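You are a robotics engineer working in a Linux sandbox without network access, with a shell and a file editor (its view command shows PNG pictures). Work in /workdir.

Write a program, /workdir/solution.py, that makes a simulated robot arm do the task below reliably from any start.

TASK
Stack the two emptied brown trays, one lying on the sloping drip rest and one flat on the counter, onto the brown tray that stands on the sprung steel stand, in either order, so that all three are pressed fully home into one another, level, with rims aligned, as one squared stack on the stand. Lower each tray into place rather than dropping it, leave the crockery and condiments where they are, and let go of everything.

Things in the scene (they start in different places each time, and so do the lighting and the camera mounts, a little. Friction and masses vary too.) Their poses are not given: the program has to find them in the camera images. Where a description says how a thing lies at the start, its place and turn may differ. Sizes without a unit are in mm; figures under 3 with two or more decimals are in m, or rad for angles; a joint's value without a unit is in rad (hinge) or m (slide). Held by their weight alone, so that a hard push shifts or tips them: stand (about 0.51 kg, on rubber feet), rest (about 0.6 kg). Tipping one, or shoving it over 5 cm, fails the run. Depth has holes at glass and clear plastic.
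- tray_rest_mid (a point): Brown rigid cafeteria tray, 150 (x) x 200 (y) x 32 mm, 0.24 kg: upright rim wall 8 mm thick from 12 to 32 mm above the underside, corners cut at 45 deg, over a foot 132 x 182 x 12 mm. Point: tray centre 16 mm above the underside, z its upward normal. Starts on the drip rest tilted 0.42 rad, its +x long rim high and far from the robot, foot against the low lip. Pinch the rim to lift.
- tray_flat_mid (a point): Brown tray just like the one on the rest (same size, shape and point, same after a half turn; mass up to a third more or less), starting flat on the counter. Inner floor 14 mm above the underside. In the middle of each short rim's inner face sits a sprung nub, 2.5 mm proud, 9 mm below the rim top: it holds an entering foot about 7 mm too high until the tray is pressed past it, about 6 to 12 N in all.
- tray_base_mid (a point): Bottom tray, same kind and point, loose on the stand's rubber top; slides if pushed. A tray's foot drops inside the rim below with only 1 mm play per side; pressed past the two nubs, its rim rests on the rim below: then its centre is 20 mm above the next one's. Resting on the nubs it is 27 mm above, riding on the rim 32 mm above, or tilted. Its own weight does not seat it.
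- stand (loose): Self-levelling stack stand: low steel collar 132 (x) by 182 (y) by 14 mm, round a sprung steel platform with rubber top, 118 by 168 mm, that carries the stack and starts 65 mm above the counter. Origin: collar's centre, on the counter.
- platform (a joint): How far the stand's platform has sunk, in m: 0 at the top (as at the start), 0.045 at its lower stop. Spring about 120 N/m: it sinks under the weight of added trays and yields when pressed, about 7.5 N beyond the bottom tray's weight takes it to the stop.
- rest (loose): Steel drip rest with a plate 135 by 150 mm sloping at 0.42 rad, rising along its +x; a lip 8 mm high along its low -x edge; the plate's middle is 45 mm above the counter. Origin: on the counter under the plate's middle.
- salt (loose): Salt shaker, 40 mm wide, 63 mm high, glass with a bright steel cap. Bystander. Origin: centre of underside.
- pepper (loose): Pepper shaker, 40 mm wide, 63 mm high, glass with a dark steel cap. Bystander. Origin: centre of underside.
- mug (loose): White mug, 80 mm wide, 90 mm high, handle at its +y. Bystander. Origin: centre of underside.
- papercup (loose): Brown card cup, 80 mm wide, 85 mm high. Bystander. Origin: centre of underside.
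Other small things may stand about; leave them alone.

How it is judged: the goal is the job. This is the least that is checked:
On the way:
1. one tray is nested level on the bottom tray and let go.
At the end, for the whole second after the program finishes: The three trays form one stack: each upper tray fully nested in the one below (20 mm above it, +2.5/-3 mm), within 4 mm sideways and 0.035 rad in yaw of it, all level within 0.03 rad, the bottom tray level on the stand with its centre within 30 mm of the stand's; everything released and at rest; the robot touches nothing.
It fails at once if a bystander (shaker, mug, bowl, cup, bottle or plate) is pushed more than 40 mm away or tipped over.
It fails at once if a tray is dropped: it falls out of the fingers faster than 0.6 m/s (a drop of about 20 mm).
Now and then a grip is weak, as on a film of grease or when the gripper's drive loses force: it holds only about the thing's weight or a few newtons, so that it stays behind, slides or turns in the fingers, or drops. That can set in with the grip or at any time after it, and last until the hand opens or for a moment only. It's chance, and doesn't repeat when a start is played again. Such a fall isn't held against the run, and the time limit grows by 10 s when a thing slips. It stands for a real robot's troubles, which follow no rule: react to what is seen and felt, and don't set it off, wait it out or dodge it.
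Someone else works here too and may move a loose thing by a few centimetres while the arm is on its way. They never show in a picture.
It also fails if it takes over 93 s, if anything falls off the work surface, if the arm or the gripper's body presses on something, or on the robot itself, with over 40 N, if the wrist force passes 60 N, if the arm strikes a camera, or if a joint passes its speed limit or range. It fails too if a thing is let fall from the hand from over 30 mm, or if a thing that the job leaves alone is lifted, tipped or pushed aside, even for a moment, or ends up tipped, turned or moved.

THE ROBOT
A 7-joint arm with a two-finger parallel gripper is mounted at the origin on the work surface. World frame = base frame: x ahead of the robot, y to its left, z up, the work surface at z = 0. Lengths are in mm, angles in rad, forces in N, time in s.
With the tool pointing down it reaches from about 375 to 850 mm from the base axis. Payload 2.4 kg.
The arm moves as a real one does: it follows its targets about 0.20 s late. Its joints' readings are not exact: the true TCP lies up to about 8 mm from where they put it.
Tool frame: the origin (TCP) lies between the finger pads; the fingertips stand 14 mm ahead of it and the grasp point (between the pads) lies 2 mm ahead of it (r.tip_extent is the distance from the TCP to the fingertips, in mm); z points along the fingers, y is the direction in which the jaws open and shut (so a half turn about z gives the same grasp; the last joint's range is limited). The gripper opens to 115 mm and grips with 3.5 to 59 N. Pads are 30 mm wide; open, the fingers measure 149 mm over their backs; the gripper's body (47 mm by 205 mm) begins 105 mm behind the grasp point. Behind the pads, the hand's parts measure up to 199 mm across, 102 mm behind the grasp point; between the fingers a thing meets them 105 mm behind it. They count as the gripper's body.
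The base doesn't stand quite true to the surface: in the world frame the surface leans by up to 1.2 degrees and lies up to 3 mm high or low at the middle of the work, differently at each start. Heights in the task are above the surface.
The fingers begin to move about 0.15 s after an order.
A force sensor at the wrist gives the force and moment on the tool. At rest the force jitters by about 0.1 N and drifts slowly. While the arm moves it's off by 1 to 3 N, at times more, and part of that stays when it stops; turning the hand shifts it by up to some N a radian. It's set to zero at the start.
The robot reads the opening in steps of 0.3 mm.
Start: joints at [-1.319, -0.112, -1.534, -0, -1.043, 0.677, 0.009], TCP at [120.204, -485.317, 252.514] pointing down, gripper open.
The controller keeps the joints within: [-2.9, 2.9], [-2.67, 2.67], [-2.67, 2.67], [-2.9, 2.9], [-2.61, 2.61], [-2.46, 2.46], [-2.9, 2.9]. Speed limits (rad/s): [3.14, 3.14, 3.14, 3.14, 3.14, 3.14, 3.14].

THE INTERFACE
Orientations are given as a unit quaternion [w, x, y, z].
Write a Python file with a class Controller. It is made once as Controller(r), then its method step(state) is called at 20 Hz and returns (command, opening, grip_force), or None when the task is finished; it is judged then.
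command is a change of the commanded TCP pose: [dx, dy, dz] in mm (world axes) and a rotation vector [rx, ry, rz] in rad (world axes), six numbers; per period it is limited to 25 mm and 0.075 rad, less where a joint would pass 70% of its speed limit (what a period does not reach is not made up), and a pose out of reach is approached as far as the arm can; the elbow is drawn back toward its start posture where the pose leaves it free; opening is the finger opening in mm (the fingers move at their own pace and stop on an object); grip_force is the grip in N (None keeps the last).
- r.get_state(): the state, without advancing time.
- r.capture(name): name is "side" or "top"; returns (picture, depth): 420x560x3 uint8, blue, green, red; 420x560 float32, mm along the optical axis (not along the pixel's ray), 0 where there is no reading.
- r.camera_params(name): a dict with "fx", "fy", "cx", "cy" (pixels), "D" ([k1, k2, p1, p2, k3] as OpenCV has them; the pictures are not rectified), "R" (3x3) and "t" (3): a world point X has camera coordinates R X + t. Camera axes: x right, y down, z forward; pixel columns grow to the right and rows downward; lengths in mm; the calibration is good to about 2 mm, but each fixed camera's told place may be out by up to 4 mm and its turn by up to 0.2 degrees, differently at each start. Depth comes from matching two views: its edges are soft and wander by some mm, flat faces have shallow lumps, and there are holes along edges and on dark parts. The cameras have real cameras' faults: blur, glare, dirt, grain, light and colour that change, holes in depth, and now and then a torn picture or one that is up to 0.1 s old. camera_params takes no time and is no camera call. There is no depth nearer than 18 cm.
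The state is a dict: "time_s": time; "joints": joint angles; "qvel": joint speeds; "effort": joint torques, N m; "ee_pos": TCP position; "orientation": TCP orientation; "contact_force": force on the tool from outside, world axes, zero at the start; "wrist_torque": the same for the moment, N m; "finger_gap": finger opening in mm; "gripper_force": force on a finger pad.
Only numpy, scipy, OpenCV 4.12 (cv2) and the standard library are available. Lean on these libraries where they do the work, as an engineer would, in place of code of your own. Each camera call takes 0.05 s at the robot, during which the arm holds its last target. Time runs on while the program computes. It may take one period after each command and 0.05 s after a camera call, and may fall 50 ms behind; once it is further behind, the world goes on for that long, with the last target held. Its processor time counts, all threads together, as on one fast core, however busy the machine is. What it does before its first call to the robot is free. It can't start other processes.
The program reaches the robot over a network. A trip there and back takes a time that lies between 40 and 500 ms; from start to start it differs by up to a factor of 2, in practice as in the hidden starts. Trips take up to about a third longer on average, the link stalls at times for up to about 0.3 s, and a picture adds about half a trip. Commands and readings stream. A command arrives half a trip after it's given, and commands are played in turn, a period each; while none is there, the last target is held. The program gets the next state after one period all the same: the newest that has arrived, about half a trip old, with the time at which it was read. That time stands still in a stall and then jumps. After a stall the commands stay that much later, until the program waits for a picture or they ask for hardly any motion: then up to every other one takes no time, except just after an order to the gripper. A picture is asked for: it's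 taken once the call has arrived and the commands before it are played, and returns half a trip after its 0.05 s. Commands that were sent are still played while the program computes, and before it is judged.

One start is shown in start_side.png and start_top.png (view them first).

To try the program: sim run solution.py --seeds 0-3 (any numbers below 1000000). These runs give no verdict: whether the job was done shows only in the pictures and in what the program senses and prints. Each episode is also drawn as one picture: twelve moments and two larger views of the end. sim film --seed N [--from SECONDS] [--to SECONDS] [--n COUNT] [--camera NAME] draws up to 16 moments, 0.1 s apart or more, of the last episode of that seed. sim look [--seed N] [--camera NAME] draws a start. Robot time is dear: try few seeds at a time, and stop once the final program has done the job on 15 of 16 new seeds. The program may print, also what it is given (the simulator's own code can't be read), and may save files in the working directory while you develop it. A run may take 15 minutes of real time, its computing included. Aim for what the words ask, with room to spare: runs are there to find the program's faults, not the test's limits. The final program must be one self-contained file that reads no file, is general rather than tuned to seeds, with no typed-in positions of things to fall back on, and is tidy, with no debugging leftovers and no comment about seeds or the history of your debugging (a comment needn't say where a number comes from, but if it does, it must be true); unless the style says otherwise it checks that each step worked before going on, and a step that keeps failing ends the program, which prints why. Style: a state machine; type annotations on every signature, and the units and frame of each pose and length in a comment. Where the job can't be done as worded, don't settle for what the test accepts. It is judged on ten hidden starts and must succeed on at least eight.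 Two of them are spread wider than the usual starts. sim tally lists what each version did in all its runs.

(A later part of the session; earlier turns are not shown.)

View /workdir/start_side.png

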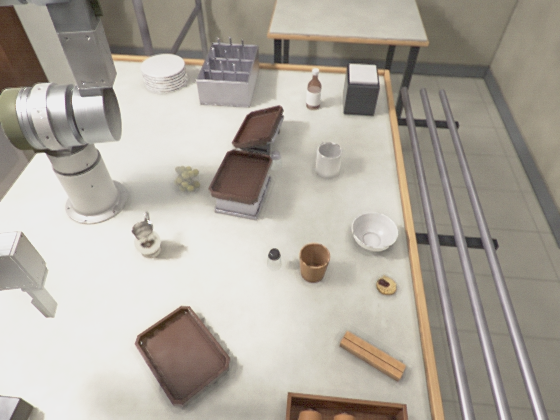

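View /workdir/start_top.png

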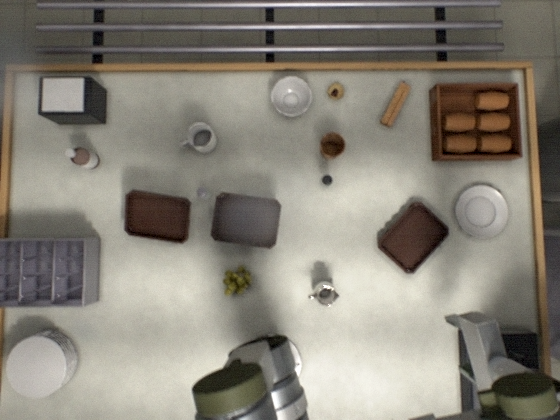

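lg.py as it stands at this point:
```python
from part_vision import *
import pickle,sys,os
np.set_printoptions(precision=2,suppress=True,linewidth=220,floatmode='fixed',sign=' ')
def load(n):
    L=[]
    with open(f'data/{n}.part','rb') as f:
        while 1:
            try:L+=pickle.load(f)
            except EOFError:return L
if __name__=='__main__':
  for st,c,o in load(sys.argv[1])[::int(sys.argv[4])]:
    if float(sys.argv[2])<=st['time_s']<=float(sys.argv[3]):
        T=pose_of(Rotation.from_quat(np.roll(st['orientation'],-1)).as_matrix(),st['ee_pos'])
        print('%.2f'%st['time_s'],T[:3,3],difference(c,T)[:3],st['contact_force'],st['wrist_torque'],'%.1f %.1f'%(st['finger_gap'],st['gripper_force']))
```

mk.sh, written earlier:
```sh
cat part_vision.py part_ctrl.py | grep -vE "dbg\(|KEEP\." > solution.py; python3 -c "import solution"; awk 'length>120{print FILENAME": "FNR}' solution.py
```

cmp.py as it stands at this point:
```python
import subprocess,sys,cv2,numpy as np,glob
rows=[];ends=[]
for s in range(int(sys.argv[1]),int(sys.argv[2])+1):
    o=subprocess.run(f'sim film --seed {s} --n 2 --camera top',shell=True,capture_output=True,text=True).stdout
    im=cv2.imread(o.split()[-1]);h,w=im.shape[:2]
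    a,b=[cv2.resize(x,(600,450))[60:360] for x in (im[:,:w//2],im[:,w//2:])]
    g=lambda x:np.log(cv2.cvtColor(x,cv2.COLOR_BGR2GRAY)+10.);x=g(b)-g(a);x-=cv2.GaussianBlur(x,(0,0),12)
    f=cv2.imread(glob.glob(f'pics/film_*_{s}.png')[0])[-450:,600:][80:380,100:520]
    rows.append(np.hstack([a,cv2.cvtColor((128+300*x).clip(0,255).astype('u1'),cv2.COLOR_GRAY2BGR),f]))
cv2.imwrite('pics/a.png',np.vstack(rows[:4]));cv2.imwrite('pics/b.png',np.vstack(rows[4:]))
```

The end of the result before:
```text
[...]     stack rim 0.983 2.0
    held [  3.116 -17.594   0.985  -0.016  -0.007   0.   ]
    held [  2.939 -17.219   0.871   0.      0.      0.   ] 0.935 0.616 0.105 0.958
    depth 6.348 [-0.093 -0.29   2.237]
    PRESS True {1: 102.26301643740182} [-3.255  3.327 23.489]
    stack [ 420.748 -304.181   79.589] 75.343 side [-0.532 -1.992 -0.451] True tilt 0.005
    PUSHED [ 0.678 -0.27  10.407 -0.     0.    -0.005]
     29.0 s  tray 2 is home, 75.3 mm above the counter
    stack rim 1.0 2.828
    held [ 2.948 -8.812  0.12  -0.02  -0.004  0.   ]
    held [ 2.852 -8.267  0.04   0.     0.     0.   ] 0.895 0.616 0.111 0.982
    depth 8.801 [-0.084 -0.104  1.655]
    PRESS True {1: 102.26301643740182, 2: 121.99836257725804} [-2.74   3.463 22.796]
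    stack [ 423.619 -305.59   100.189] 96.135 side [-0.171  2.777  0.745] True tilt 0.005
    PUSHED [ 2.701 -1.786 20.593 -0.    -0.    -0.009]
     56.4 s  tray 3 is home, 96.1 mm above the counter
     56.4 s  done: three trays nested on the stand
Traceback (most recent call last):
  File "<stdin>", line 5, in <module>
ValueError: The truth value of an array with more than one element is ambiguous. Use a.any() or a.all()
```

```bash
cd /workdir; python3 lg.py r28536 17.2 22 3; echo; t=$(grep -a NEST out_110-111.txt | tail -1 | awk '{print $1}'); python3 lg.py r28536 $t $(python3 -c "print($t+4.6)") 3
```

```text
17.28 [ 341.95 -295.93  135.72] [ 0.12  0.01  2.91] [-0.13 -0.49 -2.33] [ 0.18  0.13  0.01] 7.7 55.0
17.43 [ 341.95 -295.99  134.53] [-0.25 -0.50 -0.43] [-0.14 -0.38 -1.32] [ 0.26  0.22  0.01] 7.7 55.0
17.58 [ 342.00 -296.00  134.34] [-1.90 -2.45 -0.59] [-0.40 -0.17 -0.63] [ 0.30  0.22  0.00] 7.7 55.0
17.73 [ 341.95 -296.00  134.24] [-3.72 -4.49 -0.67] [-0.32 -0.18 -0.89] [ 0.25  0.24  0.02] 7.7 55.0
17.88 [ 343.12 -294.85  134.25] [-4.33 -5.37 -0.64] [-0.12 -0.53 -0.95] [ 0.15  0.19  0.02] 7.7 55.0
18.03 [ 345.34 -292.22  133.94] [-3.89 -4.78 -0.92] [ 0.09 -0.69 -2.89] [ 0.12  0.06 -0.04] 7.7 55.0
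18.18 [ 346.71 -290.20  133.63] [-3.87 -4.32 -1.21] [-0.57 -2.59 -2.32] [-0.36  0.22 -0.07] 7.7 55.0
18.33 [ 348.62 -287.75  133.94] [-2.04 -1.96 -0.90] [-0.68 -1.96 -2.56] [-0.32  0.26 -0.09] 7.7 55.0
18.48 [ 349.49 -286.45  134.32] [-1.16 -0.65  0.48] [-1.04 -1.95 -2.76] [-0.24  0.35 -0.12] 7.7 55.0
18.63 [ 349.73 -286.14  134.41] [-0.92 -0.33  2.07] [-1.07 -1.82 -2.85] [-0.22  0.42 -0.10] 7.7 55.0
18.78 [ 349.71 -286.18  134.15] [-0.93 -0.35  2.81] [-2.19 -1.53 -1.88] [-0.16  0.60 -0.10] 7.7 55.0
18.93 [ 349.75 -286.25  133.79] [-0.90 -0.42  2.46] [-2.90 -1.07 -0.93] [-0.01  0.72 -0.13] 7.7 55.0
19.08 [ 351.28 -286.32  133.38] [ 0.65 -0.50  2.47] [-1.74 -0.80 -1.53] [ 0.07  0.58 -0.08] 7.7 55.0
19.23 [ 351.27 -286.43  132.36] [ 0.69 -0.63  2.66] [-3.00 -2.33 -0.92] [-0.28  0.71 -0.09] 7.7 55.0
19.38 [ 353.19 -284.91  130.54] [ 2.67  0.85  2.25] [-0.86 -1.91 -1.39] [-0.28  0.30 -0.16] 7.7 55.0
19.53 [ 352.86 -285.06  128.15] [ 2.40  0.67  1.27] [ 0.17 -2.14 -1.17] [-0.20 -0.16 -0.12] 7.7 55.0
19.68 [ 352.21 -285.46  127.87] [ 1.79  0.23  2.42] [ 1.02 -1.51 -1.99] [-0.18 -0.26 -0.10] 7.7 55.0
19.83 [ 350.93 -285.53  127.12] [ 0.54  0.11  3.10] [ 0.82 -1.86 -2.58] [-0.28 -0.09 -0.12] 7.7 55.0
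19.98 [ 350.70 -285.72  126.15] [ 0.34 -0.12  3.45] [ 1.60 -1.93 -2.85] [-0.34 -0.12 -0.06] 7.7 55.0
20.13 [ 350.45 -285.88  124.85] [ 0.11 -0.30  2.78] [ 1.12 -2.04 -2.60] [-0.41 -0.04 -0.05] 7.7 55.0
20.28 [ 350.12 -285.84  123.59] [-0.22 -0.27  1.57] [ 0.23 -2.20 -2.13] [-0.50  0.07 -0.07] 7.7 55.0
20.43 [ 349.94 -285.59  122.64] [-0.40 -0.02  0.62] [-0.10 -1.77 -1.39] [-0.44  0.15 -0.04] 7.7 55.0
20.57 [ 349.94 -285.50  122.24] [ 0.91  1.58  0.20] [-0.55 -1.74 -0.81] [-0.42  0.23 -0.07] 7.7 55.0
20.73 [ 349.95 -285.48  122.02] [ 2.89  3.86 -0.04] [-0.23 -0.97 -0.81] [-0.28  0.20 -0.06] 7.7 55.0
20.88 [ 349.61 -286.47  122.05] [ 4.45  5.04 -0.04] [ 1.32  0.92 -0.68] [ 0.12 -0.23  0.09] 7.7 55.0
21.02 [ 348.09 -288.07  122.01] [ 3.32  3.90 -0.08] [ 1.85  2.30 -1.21] [ 0.42 -0.39  0.30] 7.7 54.9
21.18 [ 346.22 -290.13  122.00] [ 1.45  1.83 -0.10] [ 2.20  2.22 -1.05] [ 0.40 -0.35  0.29] 7.7 54.9
21.32 [ 345.64 -290.79  122.01] [ 0.87  1.17 -0.08] [ 1.98  2.46 -1.19] [ 0.42 -0.38  0.31] 7.7 54.9
21.48 [ 345.49 -290.97  122.02] [ 0.73  1.00 -0.07] [ 1.69  2.70 -1.35] [ 0.41 -0.36  0.32] 7.7 54.9
21.62 [ 344.60 -292.91  122.36] [-0.16 -0.94  0.27] [ 0.06 -0.60  0.37] [-0.03  0.05 -0.02] 13.5 0.0
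21.78 [ 344.49 -293.05  122.32] [-0.28 -1.09  0.22] [ 0.33 -0.20  0.07] [ 0.01  0.02  0.01] 31.9 0.0
21.93 [ 344.48 -292.97  122.28] [-0.29 -1.00 -6.85] [ 0.36 -0.37  0.18] [ 0.01  0.02  0.02] 35.9 0.0

46.11 [ 343.03 -296.08  144.43] [ 0.18 -0.10  0.05] [-0.47 -0.88 -0.27] [ 0.15 -0.02  0.06] 7.7 55.0
46.26 [ 343.07 -296.15  143.97] [-1.38  1.24 -0.42] [-0.81 -0.44  1.64] [ 0.22 -0.02  0.08] 7.7 55.0
46.41 [ 343.00 -296.14  143.74] [-3.47  3.04 -0.66] [-1.42  0.29  5.94] [ 0.27  0.07  0.08] 7.7 55.1
46.57 [ 344.65 -297.45  143.35] [-3.85  3.51 -1.06] [-1.42  1.20  9.85] [ 0.36 -0.00  0.07] 7.7 55.1
46.70 [ 346.77 -299.40  142.56] [-3.76  3.35 -1.86] [-0.33  1.08  7.71] [-0.45  0.22 -0.11] 7.7 55.0
46.70 [ 346.77 -299.40  142.56] [-5.67  5.03 -1.87] [-0.33  1.08  7.71] [-0.45  0.22 -0.11] 7.7 55.0
47.02 [ 348.38 -300.58  141.93] [-4.46  4.20 -2.51] [-0.15  1.48 -2.17] [ 0.33  0.08  0.09] 7.7 55.0
47.17 [ 349.47 -301.90  143.45] [-3.37  2.89 -0.48] [-1.39  1.95 -1.31] [ 0.47  0.39  0.23] 7.7 55.0
47.32 [ 350.23 -302.55  143.63] [-2.61  2.25  1.19] [-2.52  3.55 -1.01] [ 0.78  0.68  0.27] 7.7 55.0
47.46 [ 351.19 -303.50  143.60] [-1.65  1.32  2.67] [-2.81  3.17 -1.25] [ 0.80  0.80  0.21] 7.7 55.0
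47.61 [ 351.33 -303.58  143.23] [-1.50  1.23  2.30] [-3.38  3.87  0.23] [ 0.91  0.88  0.25] 7.7 55.0
47.77 [ 351.88 -304.11  142.92] [-0.94  0.71  2.25] [-3.63  3.44  0.25] [ 0.78  0.81  0.24] 7.7 55.0
47.92 [ 351.87 -304.12  142.87] [-0.87  0.76  3.51] [-4.04  3.64  0.74] [ 0.82  0.87  0.25] 7.7 55.0
48.06 [ 352.77 -305.05  142.10] [ 0.12 -0.09  4.62] [-3.43  3.93  1.35] [ 0.81  0.71  0.27] 7.7 55.0
48.22 [ 352.88 -305.57  139.91] [ 0.30 -0.50  4.34] [-2.05  5.04  0.83] [ 1.08  0.39  0.30] 7.7 55.0
48.37 [ 352.70 -306.15  138.13] [ 0.16 -0.98  4.34] [-0.87  4.12 -0.52] [ 1.07  0.27  0.31] 7.7 55.0
48.52 [ 352.30 -305.93  135.95] [-0.22 -0.70  3.02] [-1.49  4.18 -0.55] [ 0.97  0.49  0.33] 7.7 55.0
48.67 [ 351.96 -305.65  134.24] [-0.56 -0.42  1.39] [-2.27  3.56 -0.68] [ 0.94  0.63  0.34] 7.7 55.0
48.81 [ 351.80 -305.52  133.42] [-0.71 -0.29  0.57] [-2.69  2.96 -0.49] [ 0.92  0.79  0.36] 7.7 55.0
48.97 [ 351.83 -305.42  133.02] [ 0.82 -1.50  0.17] [-3.65  3.16  0.06] [ 0.89  0.92  0.36] 7.7 55.0
49.12 [ 352.01 -305.32  132.84] [ 3.24 -3.39  0.01] [-3.26  3.04  0.04] [ 0.82  0.92  0.33] 7.7 55.0
49.27 [ 352.02 -305.13  132.88] [ 5.41 -5.10  0.06] [-1.89  1.83 -1.54] [ 0.61  0.70  0.29] 7.7 55.0
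49.42 [ 351.79 -304.81  133.42] [ 5.64 -5.19  0.60] [ 0.01  0.12 -2.64] [ 0.11  0.22  0.19] 7.7 55.0
49.56 [ 350.19 -303.55  133.95] [ 4.04 -3.93  1.13] [ 1.21 -0.99 -2.43] [-0.15 -0.05 -0.01] 7.7 55.0
49.72 [ 349.27 -302.89  133.79] [ 3.12 -3.26  0.97] [ 2.38 -2.26 -1.98] [-0.45 -0.40 -0.08] 7.7 55.0
49.87 [ 349.03 -302.59  133.67] [ 2.88 -2.96  0.85] [ 3.38 -2.72 -1.32] [-0.58 -0.67 -0.09] 7.7 55.0
50.02 [ 346.23 -300.33  133.15] [ 0.08 -0.70  0.33] [-0.28 -0.17  0.76] [-0.00 -0.01 -0.00] 14.6 0.0
50.16 [ 344.52 -298.60  132.38] [-1.63  1.02 -0.44] [ 0.15 -0.01  0.43] [ 0.04  0.01 -0.01] 31.3 0.0
50.32 [ 344.43 -298.53  132.24] [-1.72  1.10 -7.63] [-0.01  0.01  0.01] [ 0.04 -0.01 -0.01] 35.9 0.0
50.47 [ 344.22 -298.36  132.37] [ -1.93   1.27 -26.04] [ 0.21 -0.72 -0.28] [ 0.01 -0.03  0.02] 35.9 0.0
50.61 [ 342.46 -296.86  138.56] [ -3.69   2.76 -28.14] [-0.60  0.14 -0.78] [ 0.07  0.05  0.00] 35.9 0.0
```

```bash
cd /workdir; sed -i 's/drift > 7.0/drift > 10.0/' part_ctrl.py; bash mk.sh; python3 - <<'E'
import ast,re
s=open('solution.py').read();t=ast.parse(s)
for n in ast.walk(t):
    if isinstance(n,ast.FunctionDef):
        if n.returns is None or any(a.annotation is None and a.arg!='self' for a in n.args.args):print('untyped',n.name)
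for w in set(re.findall(r'(?:def |^|self\.)([A-Za-z_]+)(?:\(| =)',s,re.M)):
    if len(re.findall(r'\b'+w+r'\b',s))<2:print('unused',w)
E
grep -nE "dbg|KEEP|seed|open\(" solution.py; for s in 200-203 204-207; do sim run solution.py --seeds $s 2>&1 | sed 's/(forces smoothed.*limit)//' | tee -a final2.txt | grep -v drawn; done; sim tally | tail -1
```

```text
seed 200: ran (60.86 s, 0.97 s of it while the program computed)
  peaks : {'wrist_N': 28.49, 'joint_speed': 0.43}
  printed:
     29.7 s  tray 2 is home, 84.3 mm above the counter
     58.7 s  tray 3 is home, 96.6 mm above the counter
     58.7 s  done: three trays nested on the stand
seed 201: ran (61.01 s, 0.98 s of it while the program computed)
  peaks : {'wrist_N': 26.57, 'joint_speed': 0.45}
  printed:
     28.9 s  tray 2 is home, 81.2 mm above the counter
     58.9 s  tray 3 is home, 95.7 mm above the counter
     58.9 s  done: three trays nested on the stand
seed 202: ran (60.19 s, 0.92 s of it while the program computed)
  peaks : {'wrist_N': 24.42, 'joint_speed': 0.36}
  printed:
     30.0 s  tray 2 is home, 76.2 mm above the counter
     58.1 s  tray 3 is home, 96.1 mm above the counter
     58.1 s  done: three trays nested on the stand
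seed 203: ran (68.37 s, 1.24 s of it while the program computed)
  peaks : {'wrist_N': 26.06, 'joint_speed': 0.52}; upsets: ['tray_flat was moved 23 mm at 3.3 s']
  printed:
      4.5 s  the tray has been moved
     36.6 s  tray 2 is home, 84.2 mm above the counter
     66.2 s  tray 3 is home, 96.7 mm above the counter
     66.2 s  done: three trays nested on the stand
4 run
seed 204: ran (71.87 s, 1.21 s of it while the program computed)
  peaks : {'wrist_N': 21.19, 'joint_speed': 0.61}
  printed:
      9.6 s  the grip is too weak
     40.0 s  tray 2 is home, 81.3 mm above the counter
     69.9 s  tray 3 is home, 95.4 mm above the counter
     69.9 s  done: three trays nested on the stand
seed 205: ran (68.19 s, 1.15 s of it while the program computed)
  peaks : {'wrist_N': 23.33, 'joint_speed': 0.45}; upsets: ['tray_flat was moved 21 mm at 33.8 s']
  printed:
     31.0 s  tray 2 is home, 78.5 mm above the counter
     35.0 s  the tray has been moved
     66.2 s  tray 3 is home, 95.5 mm above the counter
     66.2 s  done: three trays nested on the stand
seed 206: ran (65.88 s, 1.16 s of it while the program computed)
  peaks : {'wrist_N': 23.56, 'joint_speed': 0.52}; upsets: ['tray_flat was moved 22 mm at 32.9 s']
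  printed:
     30.0 s  tray 2 is home, 75.6 mm above the counter
     34.0 s  the tray has been moved
     63.8 s  tray 3 is home, 95.7 mm above the counter
     63.8 s  done: three trays nested on the stand
seed 207: ran (64.18 s, 1.29 s of it while the program computed)
  peaks : {'wrist_N': 25.36, 'joint_speed': 0.53}; upsets: ['tray_flat was moved 16 mm at 2.6 s']
  printed:
      4.1 s  the tray has been moved
     33.9 s  tray 2 is home, 83.8 mm above the counter
     62.2 s  tray 3 is home, 96.0 mm above the counter
     62.2 s  done: three trays nested on the stand
4 run
version 13, solution.py as it stands: 8 runs, on seeds 200-207; peak wrist force 28 N, highest fall 0 mm, largest shift of a thing to be left alone 6 mm
```

```bash
cd /workdir; for s in 208-211 212-215; do sim run solution.py --seeds $s 2>&1 | sed 's/(forces smoothed.*limit)//' | tee -a final2.txt | grep -v drawn; done; sim tally | tail -2; sed -i 's/\[80:380,100:520\]/[100:400,100:520]/' cmp.py; python3 cmp.py 200 207; cp pics/a.png pics/c.png; cp pics/b.png pics/d.png; python3 cmp.py 208 215
```

View /workdir/pics/c.png

View /workdir/pics/d.png

View /workdir/pics/a.png

View /workdir/pics/b.png

```text
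seed 208: ran (61.1 s, 0.92 s of it while the program computed)
  peaks : {'wrist_N': 24.67, 'joint_speed': 0.5}
  printed:
     29.2 s  tray 2 is home, 78.3 mm above the counter
     59.1 s  tray 3 is home, 95.7 mm above the counter
     59.1 s  done: three trays nested on the stand
seed 209: ran (58.28 s, 0.91 s of it while the program computed)
  peaks : {'wrist_N': 23.93, 'joint_speed': 0.35}
  printed:
     28.5 s  tray 2 is home, 76.8 mm above the counter
     56.3 s  tray 3 is home, 95.6 mm above the counter
     56.3 s  done: three trays nested on the stand
seed 210: ran (64.69 s, 1.21 s of it while the program computed)
  peaks : {'wrist_N': 23.14, 'joint_speed': 0.59}; upsets: ['tray_flat was moved 23 mm at 31.6 s']
  printed:
     29.2 s  tray 2 is home, 80.1 mm above the counter
     32.9 s  the tray has been moved
     62.7 s  tray 3 is home, 96.2 mm above the counter
     62.7 s  done: three trays nested on the stand
seed 211: ran (75.88 s, 1.48 s of it while the program computed)
  peaks : {'wrist_N': 23.28, 'joint_speed': 0.4}; upsets: ['tray_flat was moved 22 mm at 3.7 s']
  printed:
      4.9 s  the tray has been moved
     34.5 s  tray 2 is home, 77.7 mm above the counter
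     44.6 s  the grip is too weak
     73.9 s  tray 3 is home, 95.7 mm above the counter
     73.9 s  done: three trays nested on the stand
4 run
seed 212: stopped at 93.01 s: out of time (93.01 s, 1.82 s of it while the program computed)
  peaks : {'wrist_N': 22.28, 'joint_speed': 0.41}
  printed:
     17.0 s  the foot came down on the rim
     41.3 s  a tray lies askew on the stack
     73.1 s  a tray lies askew on the stack
seed 213: ran (62.47 s, 0.88 s of it while the program computed)
  peaks : {'wrist_N': 23.33, 'joint_speed': 0.42}
  printed:
     30.2 s  tray 2 is home, 81.7 mm above the counter
     60.4 s  tray 3 is home, 95.4 mm above the counter
     60.4 s  done: three trays nested on the stand
seed 214: ran (75.71 s, 1.45 s of it while the program computed)
  peaks : {'wrist_N': 23.9, 'joint_speed': 0.38}; upsets: ['tray_flat was moved 24 mm at 3.3 s']
  printed:
      4.6 s  the tray has been moved
     15.5 s  the grip is too weak
     45.9 s  tray 2 is home, 76.8 mm above the counter
     73.7 s  tray 3 is home, 95.9 mm above the counter
     73.7 s  done: three trays nested on the stand
seed 215: ran (65.45 s, 1.21 s of it while the program computed)
  peaks : {'wrist_N': 24.66, 'joint_speed': 0.38}; upsets: ['tray_flat was moved 25 mm at 3.8 s']
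  printed:
      5.1 s  the tray has been moved
     35.1 s  tray 2 is home, 81.2 mm above the counter
     63.4 s  tray 3 is home, 96.0 mm above the counter
     63.4 s  done: three trays nested on the stand
4 run
version 12, dev.py: 2 runs, on seeds 110-111; peak wrist force 25 N, highest fall 0 mm, largest shift of a thing to be left alone 5 mm
version 13, solution.py as it stands: 16 runs, on seeds 200-215; peak wrist force 28 N, highest fall 0 mm, largest shift of a thing to be left alone 6 mm
```

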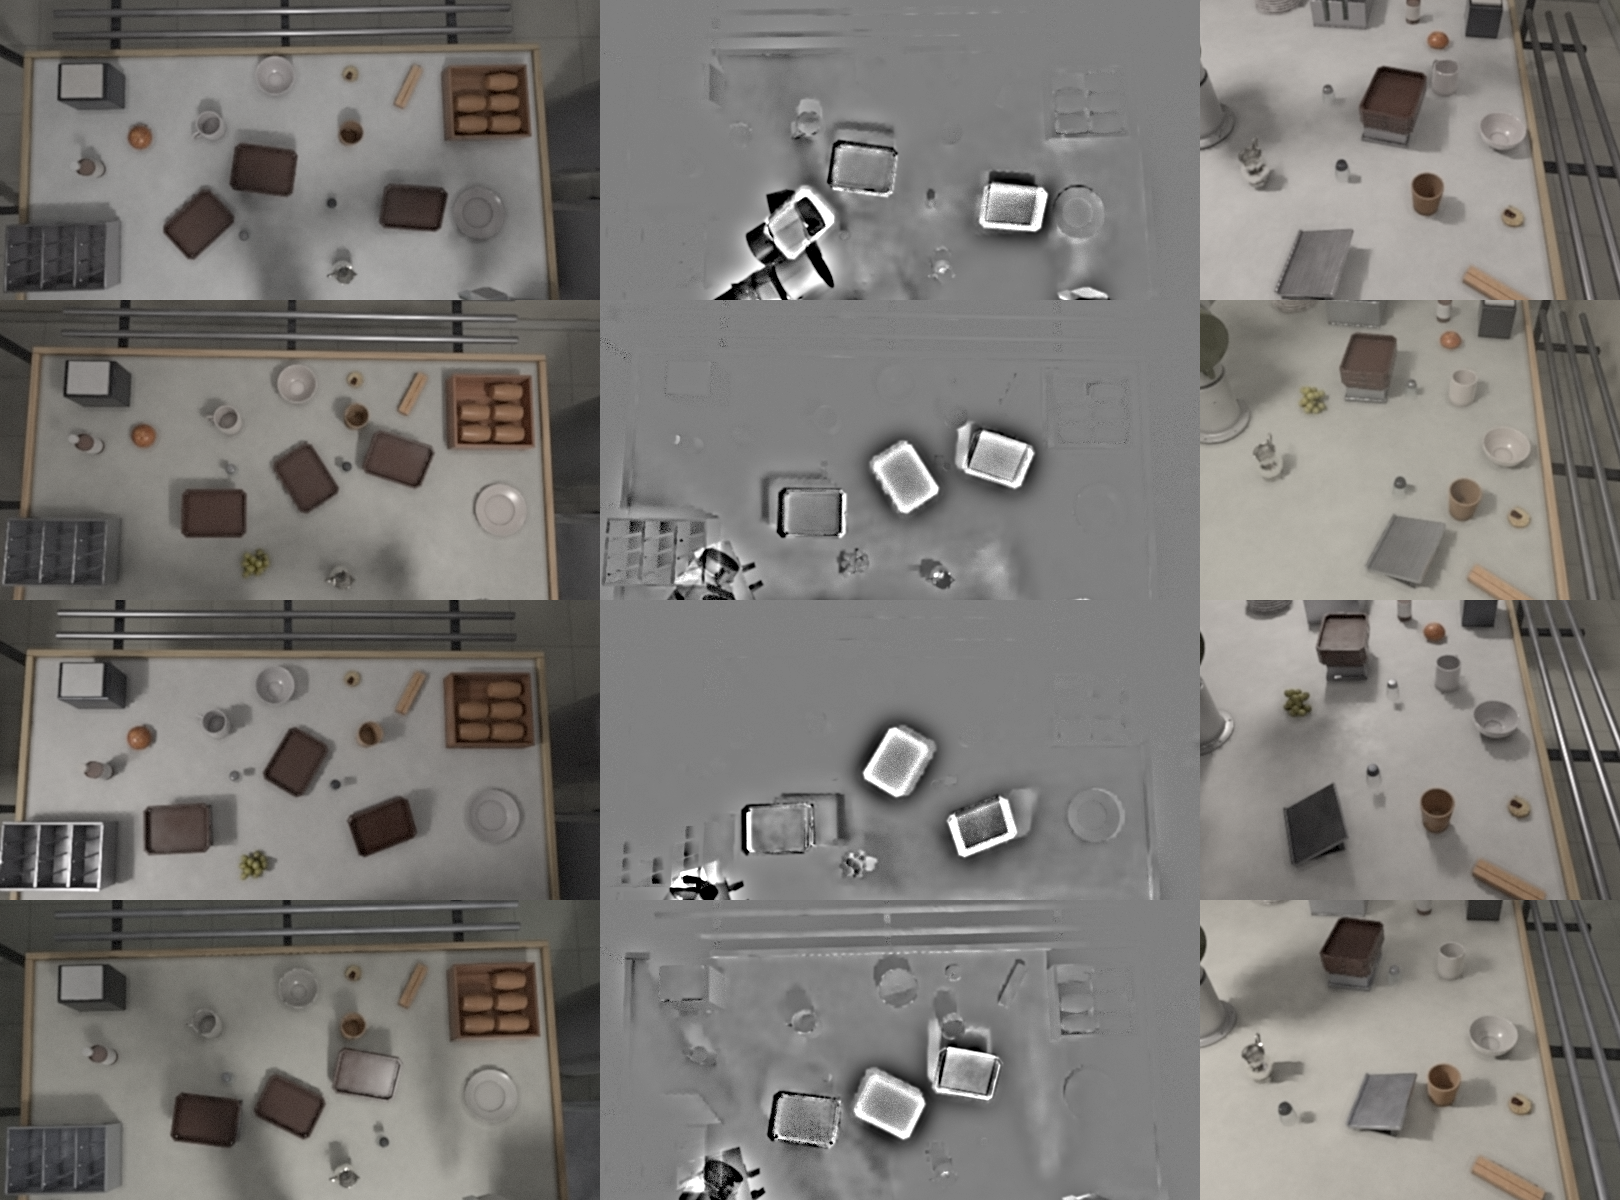

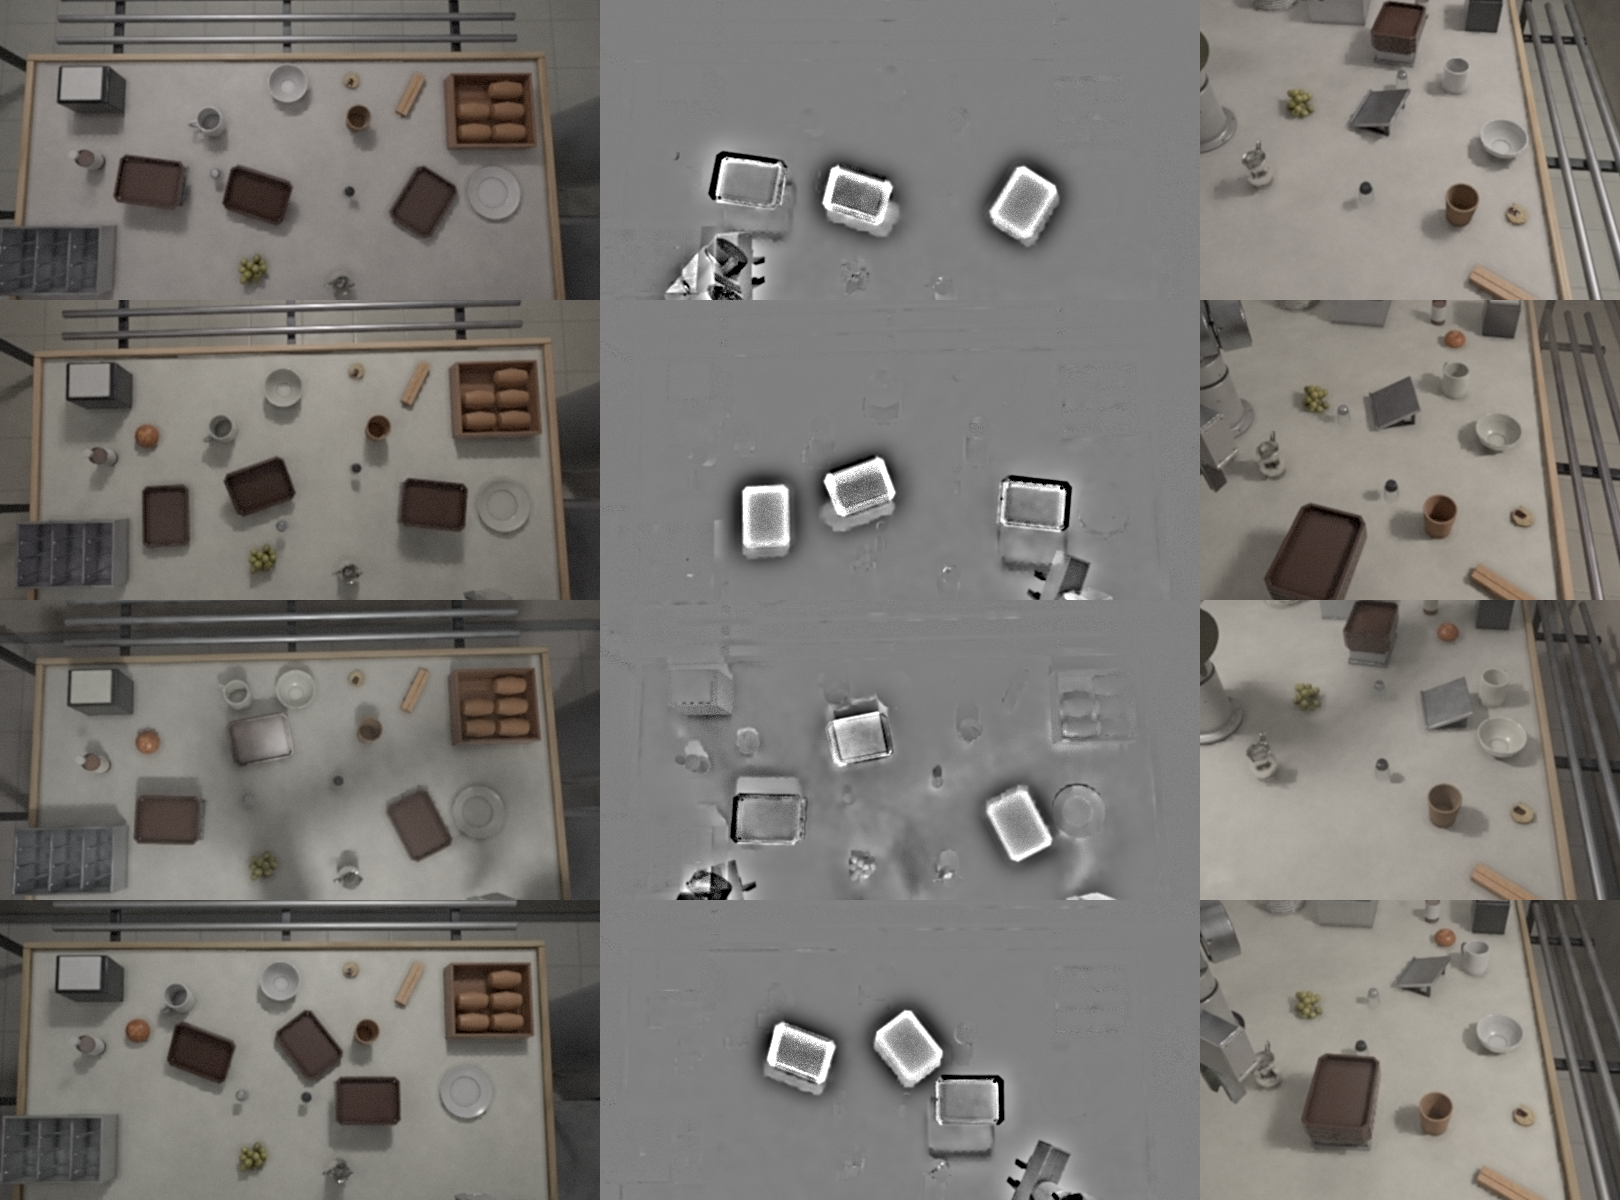

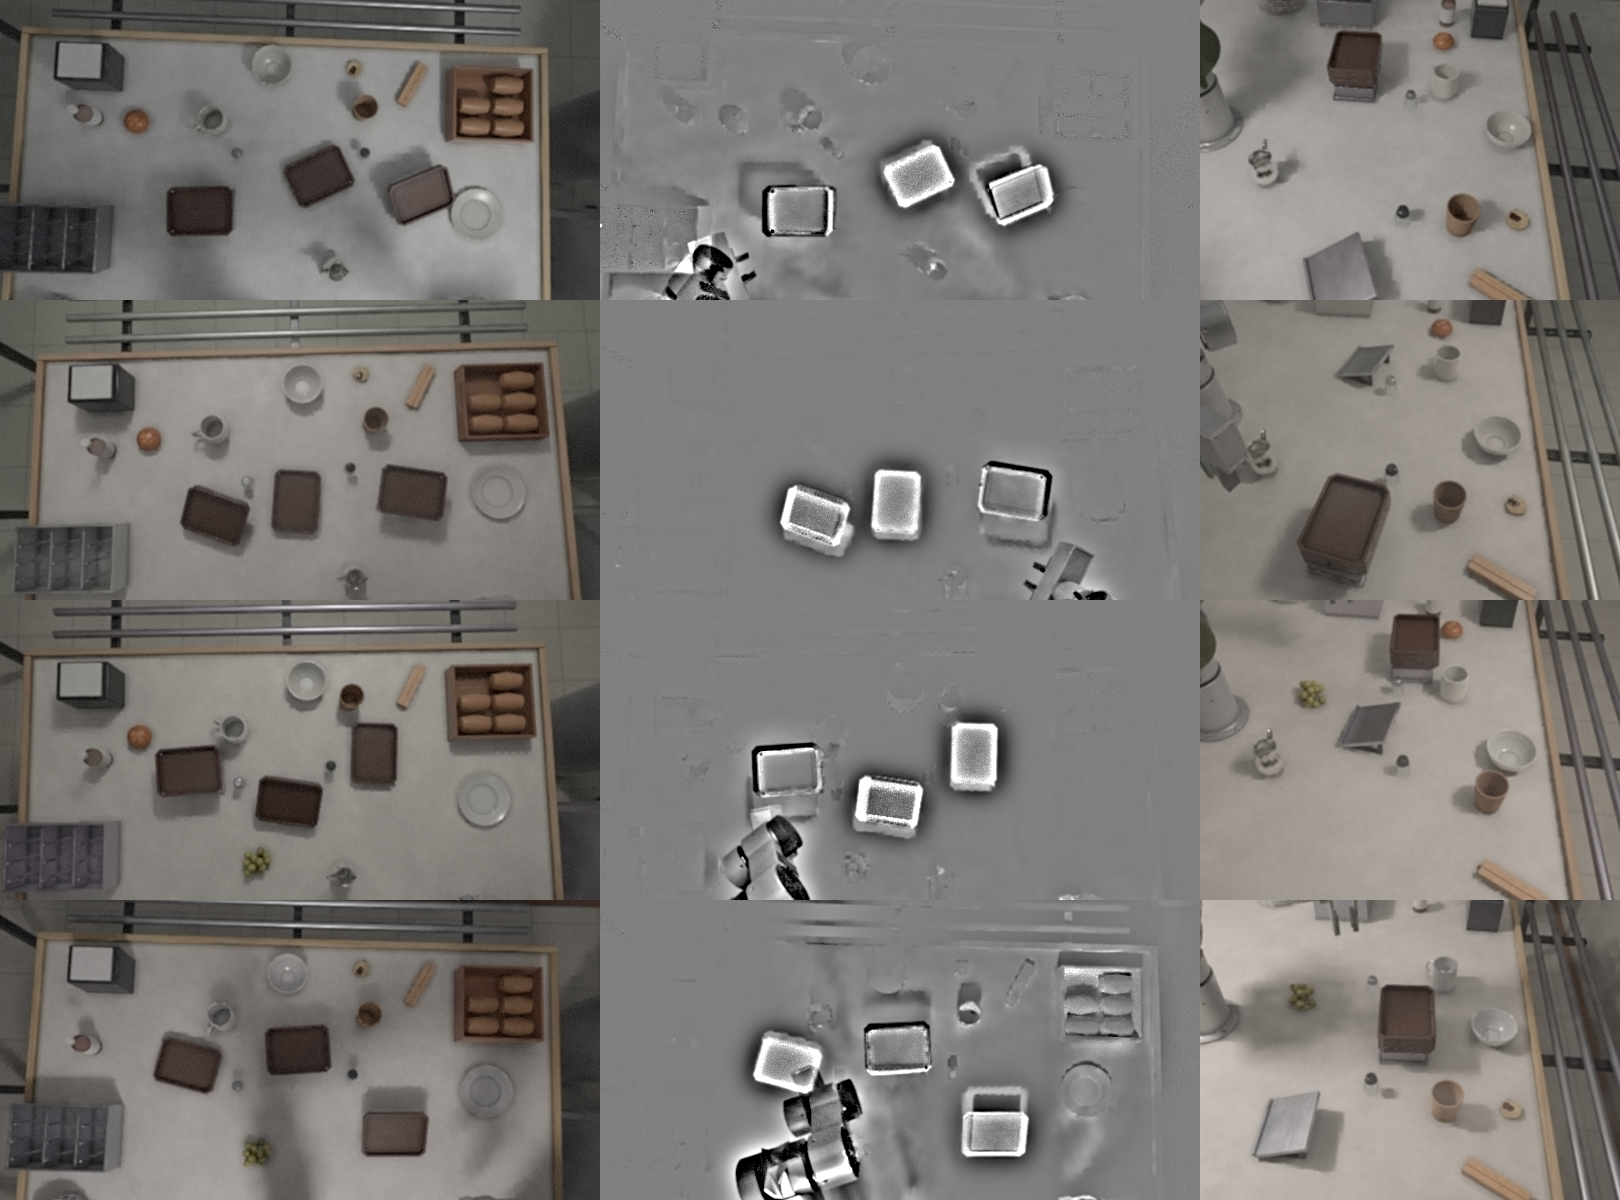

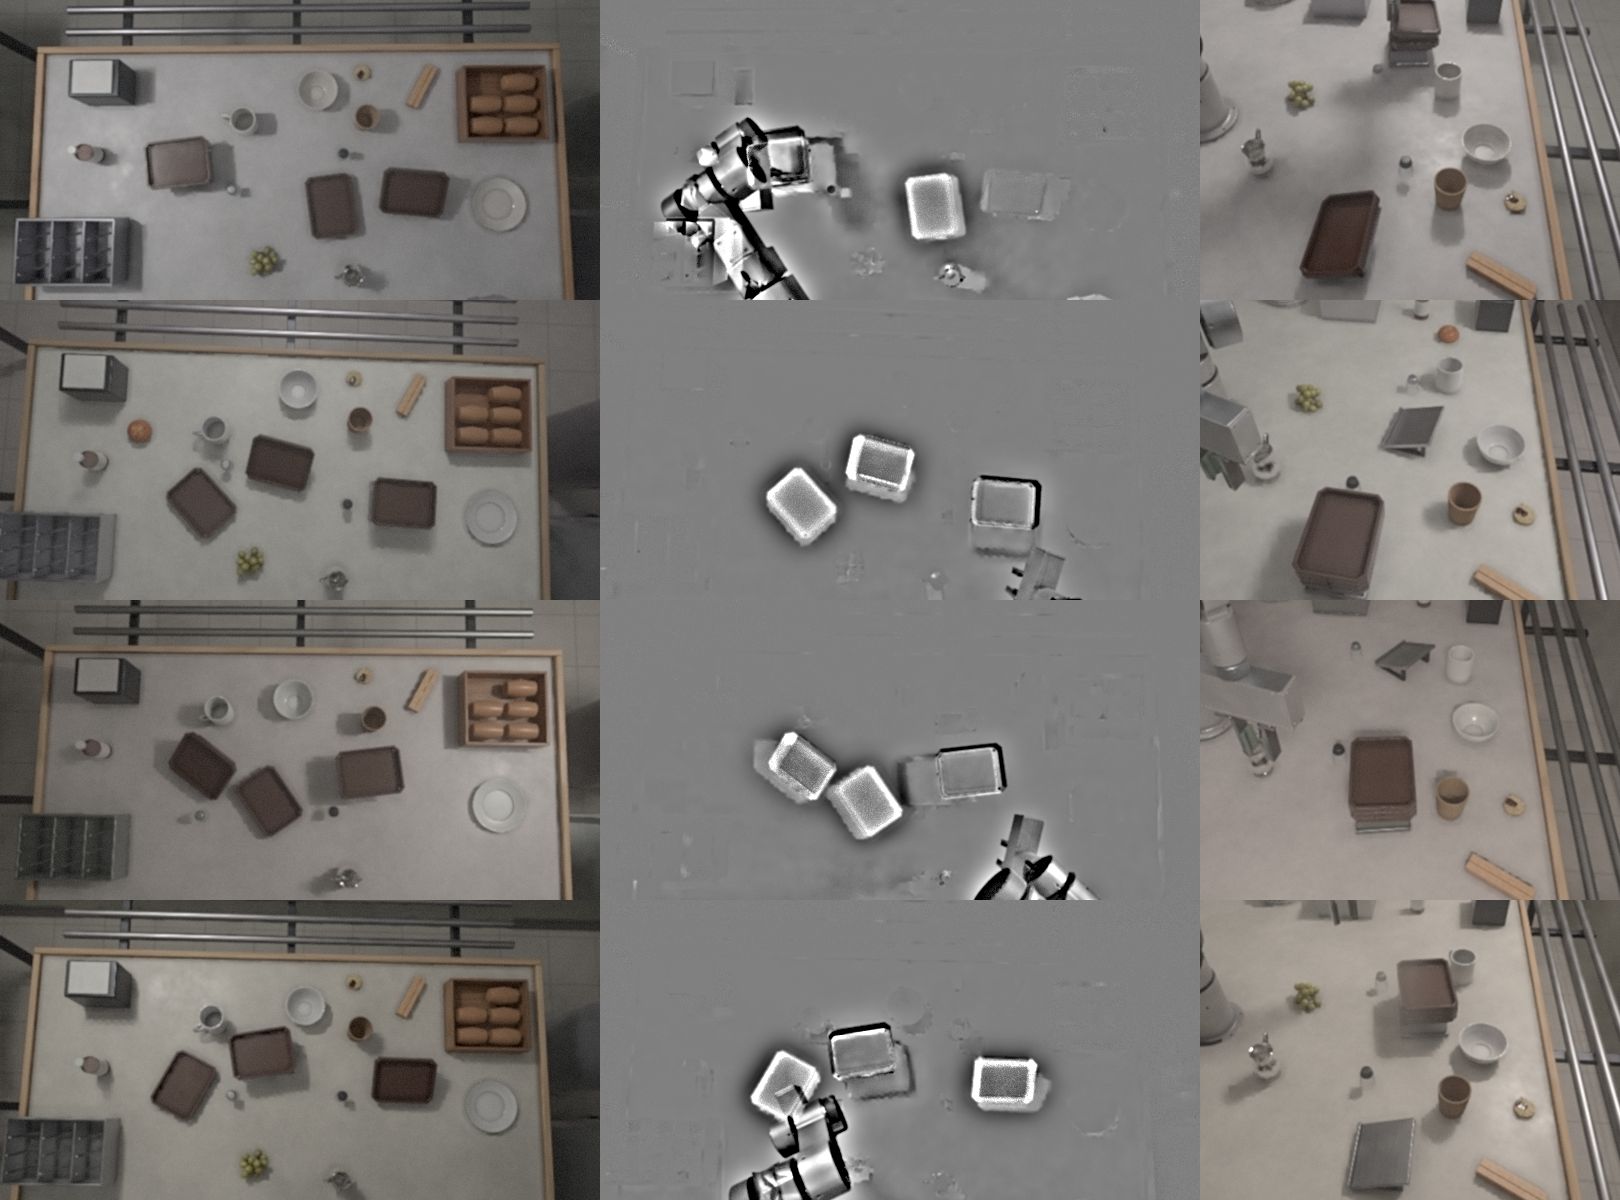

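```bash
cd /workdir; python3 - <<'E'
import subprocess,cv2,numpy as np
rows=[]
for cam,c,a,b in(('top',(175,210),0,41),('side',(312,130),0,41),('side',(312,130),14.5,17.2)):
    o=subprocess.run(f'sim film --seed 212 --n 4 --from {a} --to {b} --camera {cam}',shell=True,capture_output=True,text=True).stdout
    im=cv2.imread(o.split()[-1])
    rows.append(np.hstack([cv2.resize(im[y+c[1]-60:y+c[1]+60,x+c[0]-60:x+c[0]+60],None,fx=3.5,fy=3.5,interpolation=cv2.INTER_CUBIC) for y in(0,450) for x in(0,600)]))
cv2.imwrite('pics/c.png',(255*(np.vstack(rows)/255)**.7).astype('u1'))
E
rm -f solution_v10.py; sim tally | tail -1
```

View /workdir/pics/c.png

```text
version 13, solution.py as it stands: 16 runs, on seeds 200-215; peak wrist force 28 N, highest fall 0 mm, largest shift of a thing to be left alone 6 mm
```

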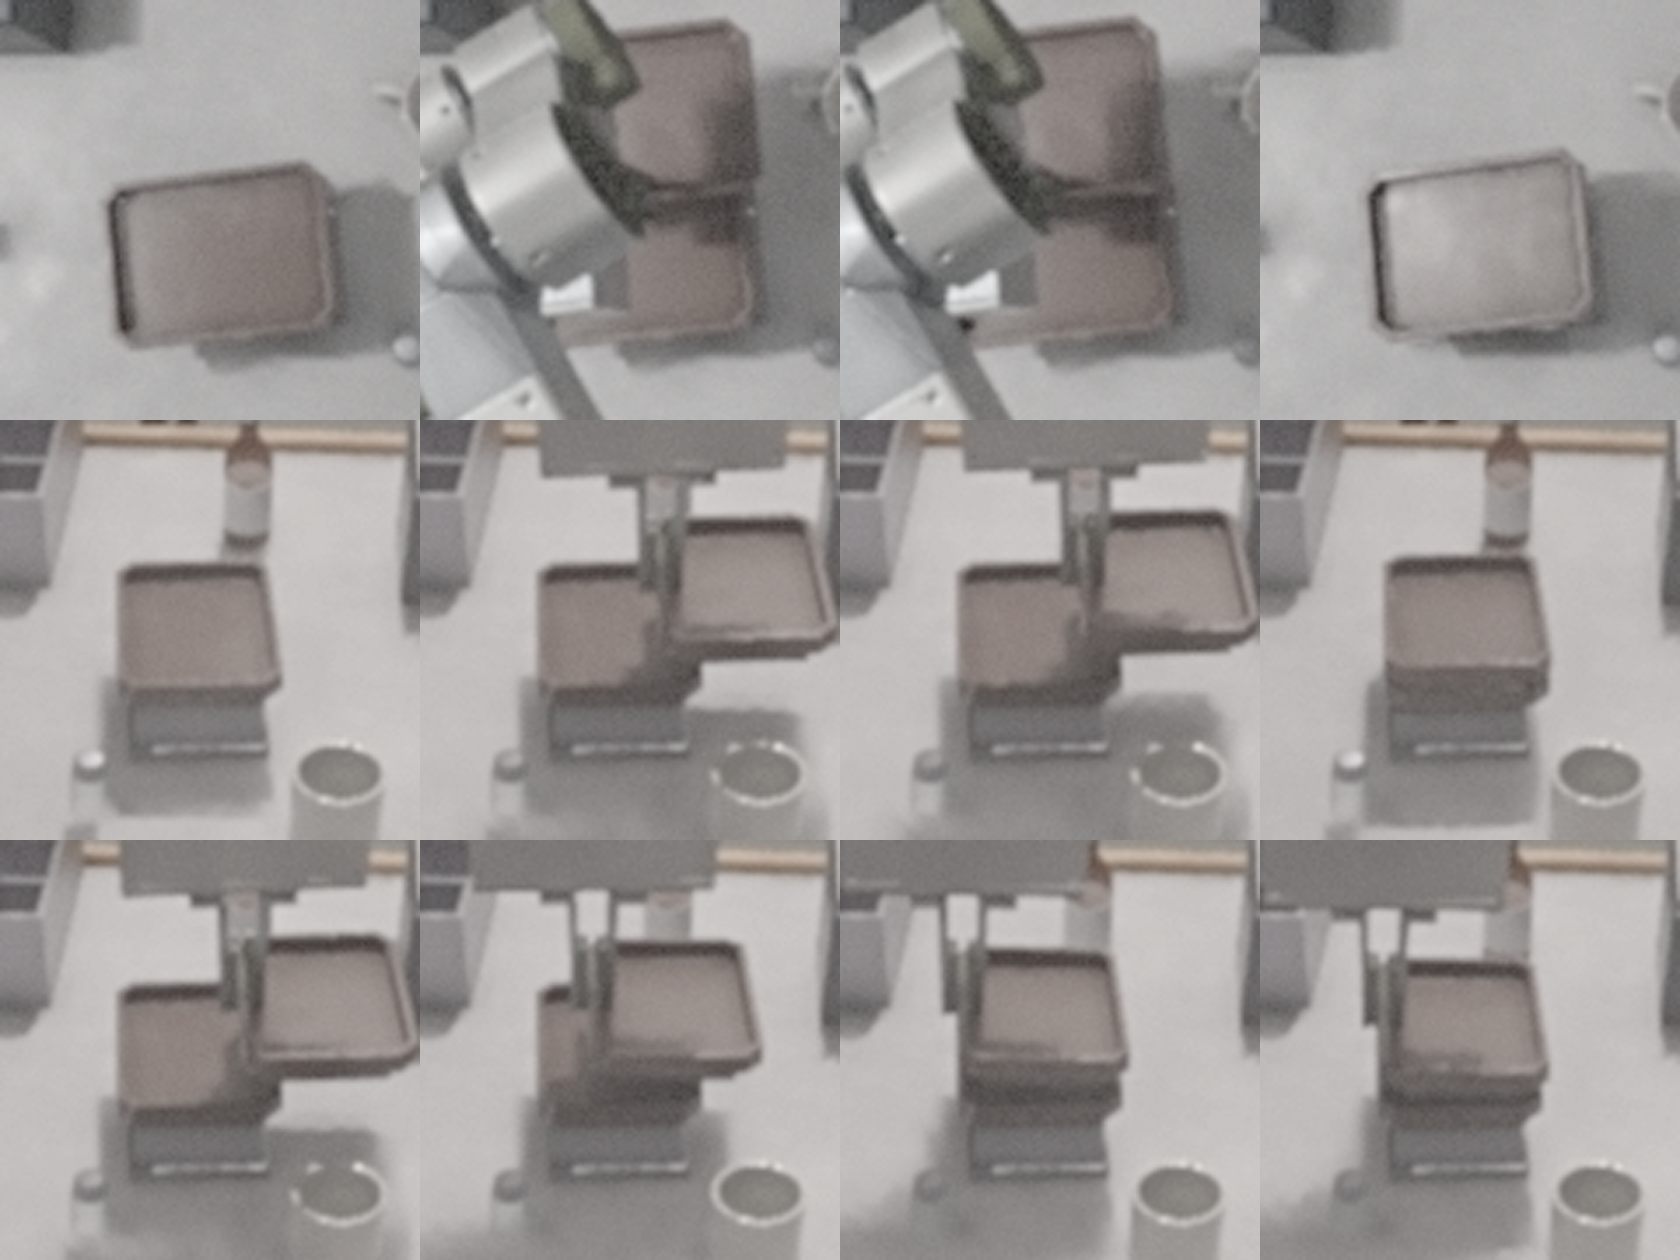

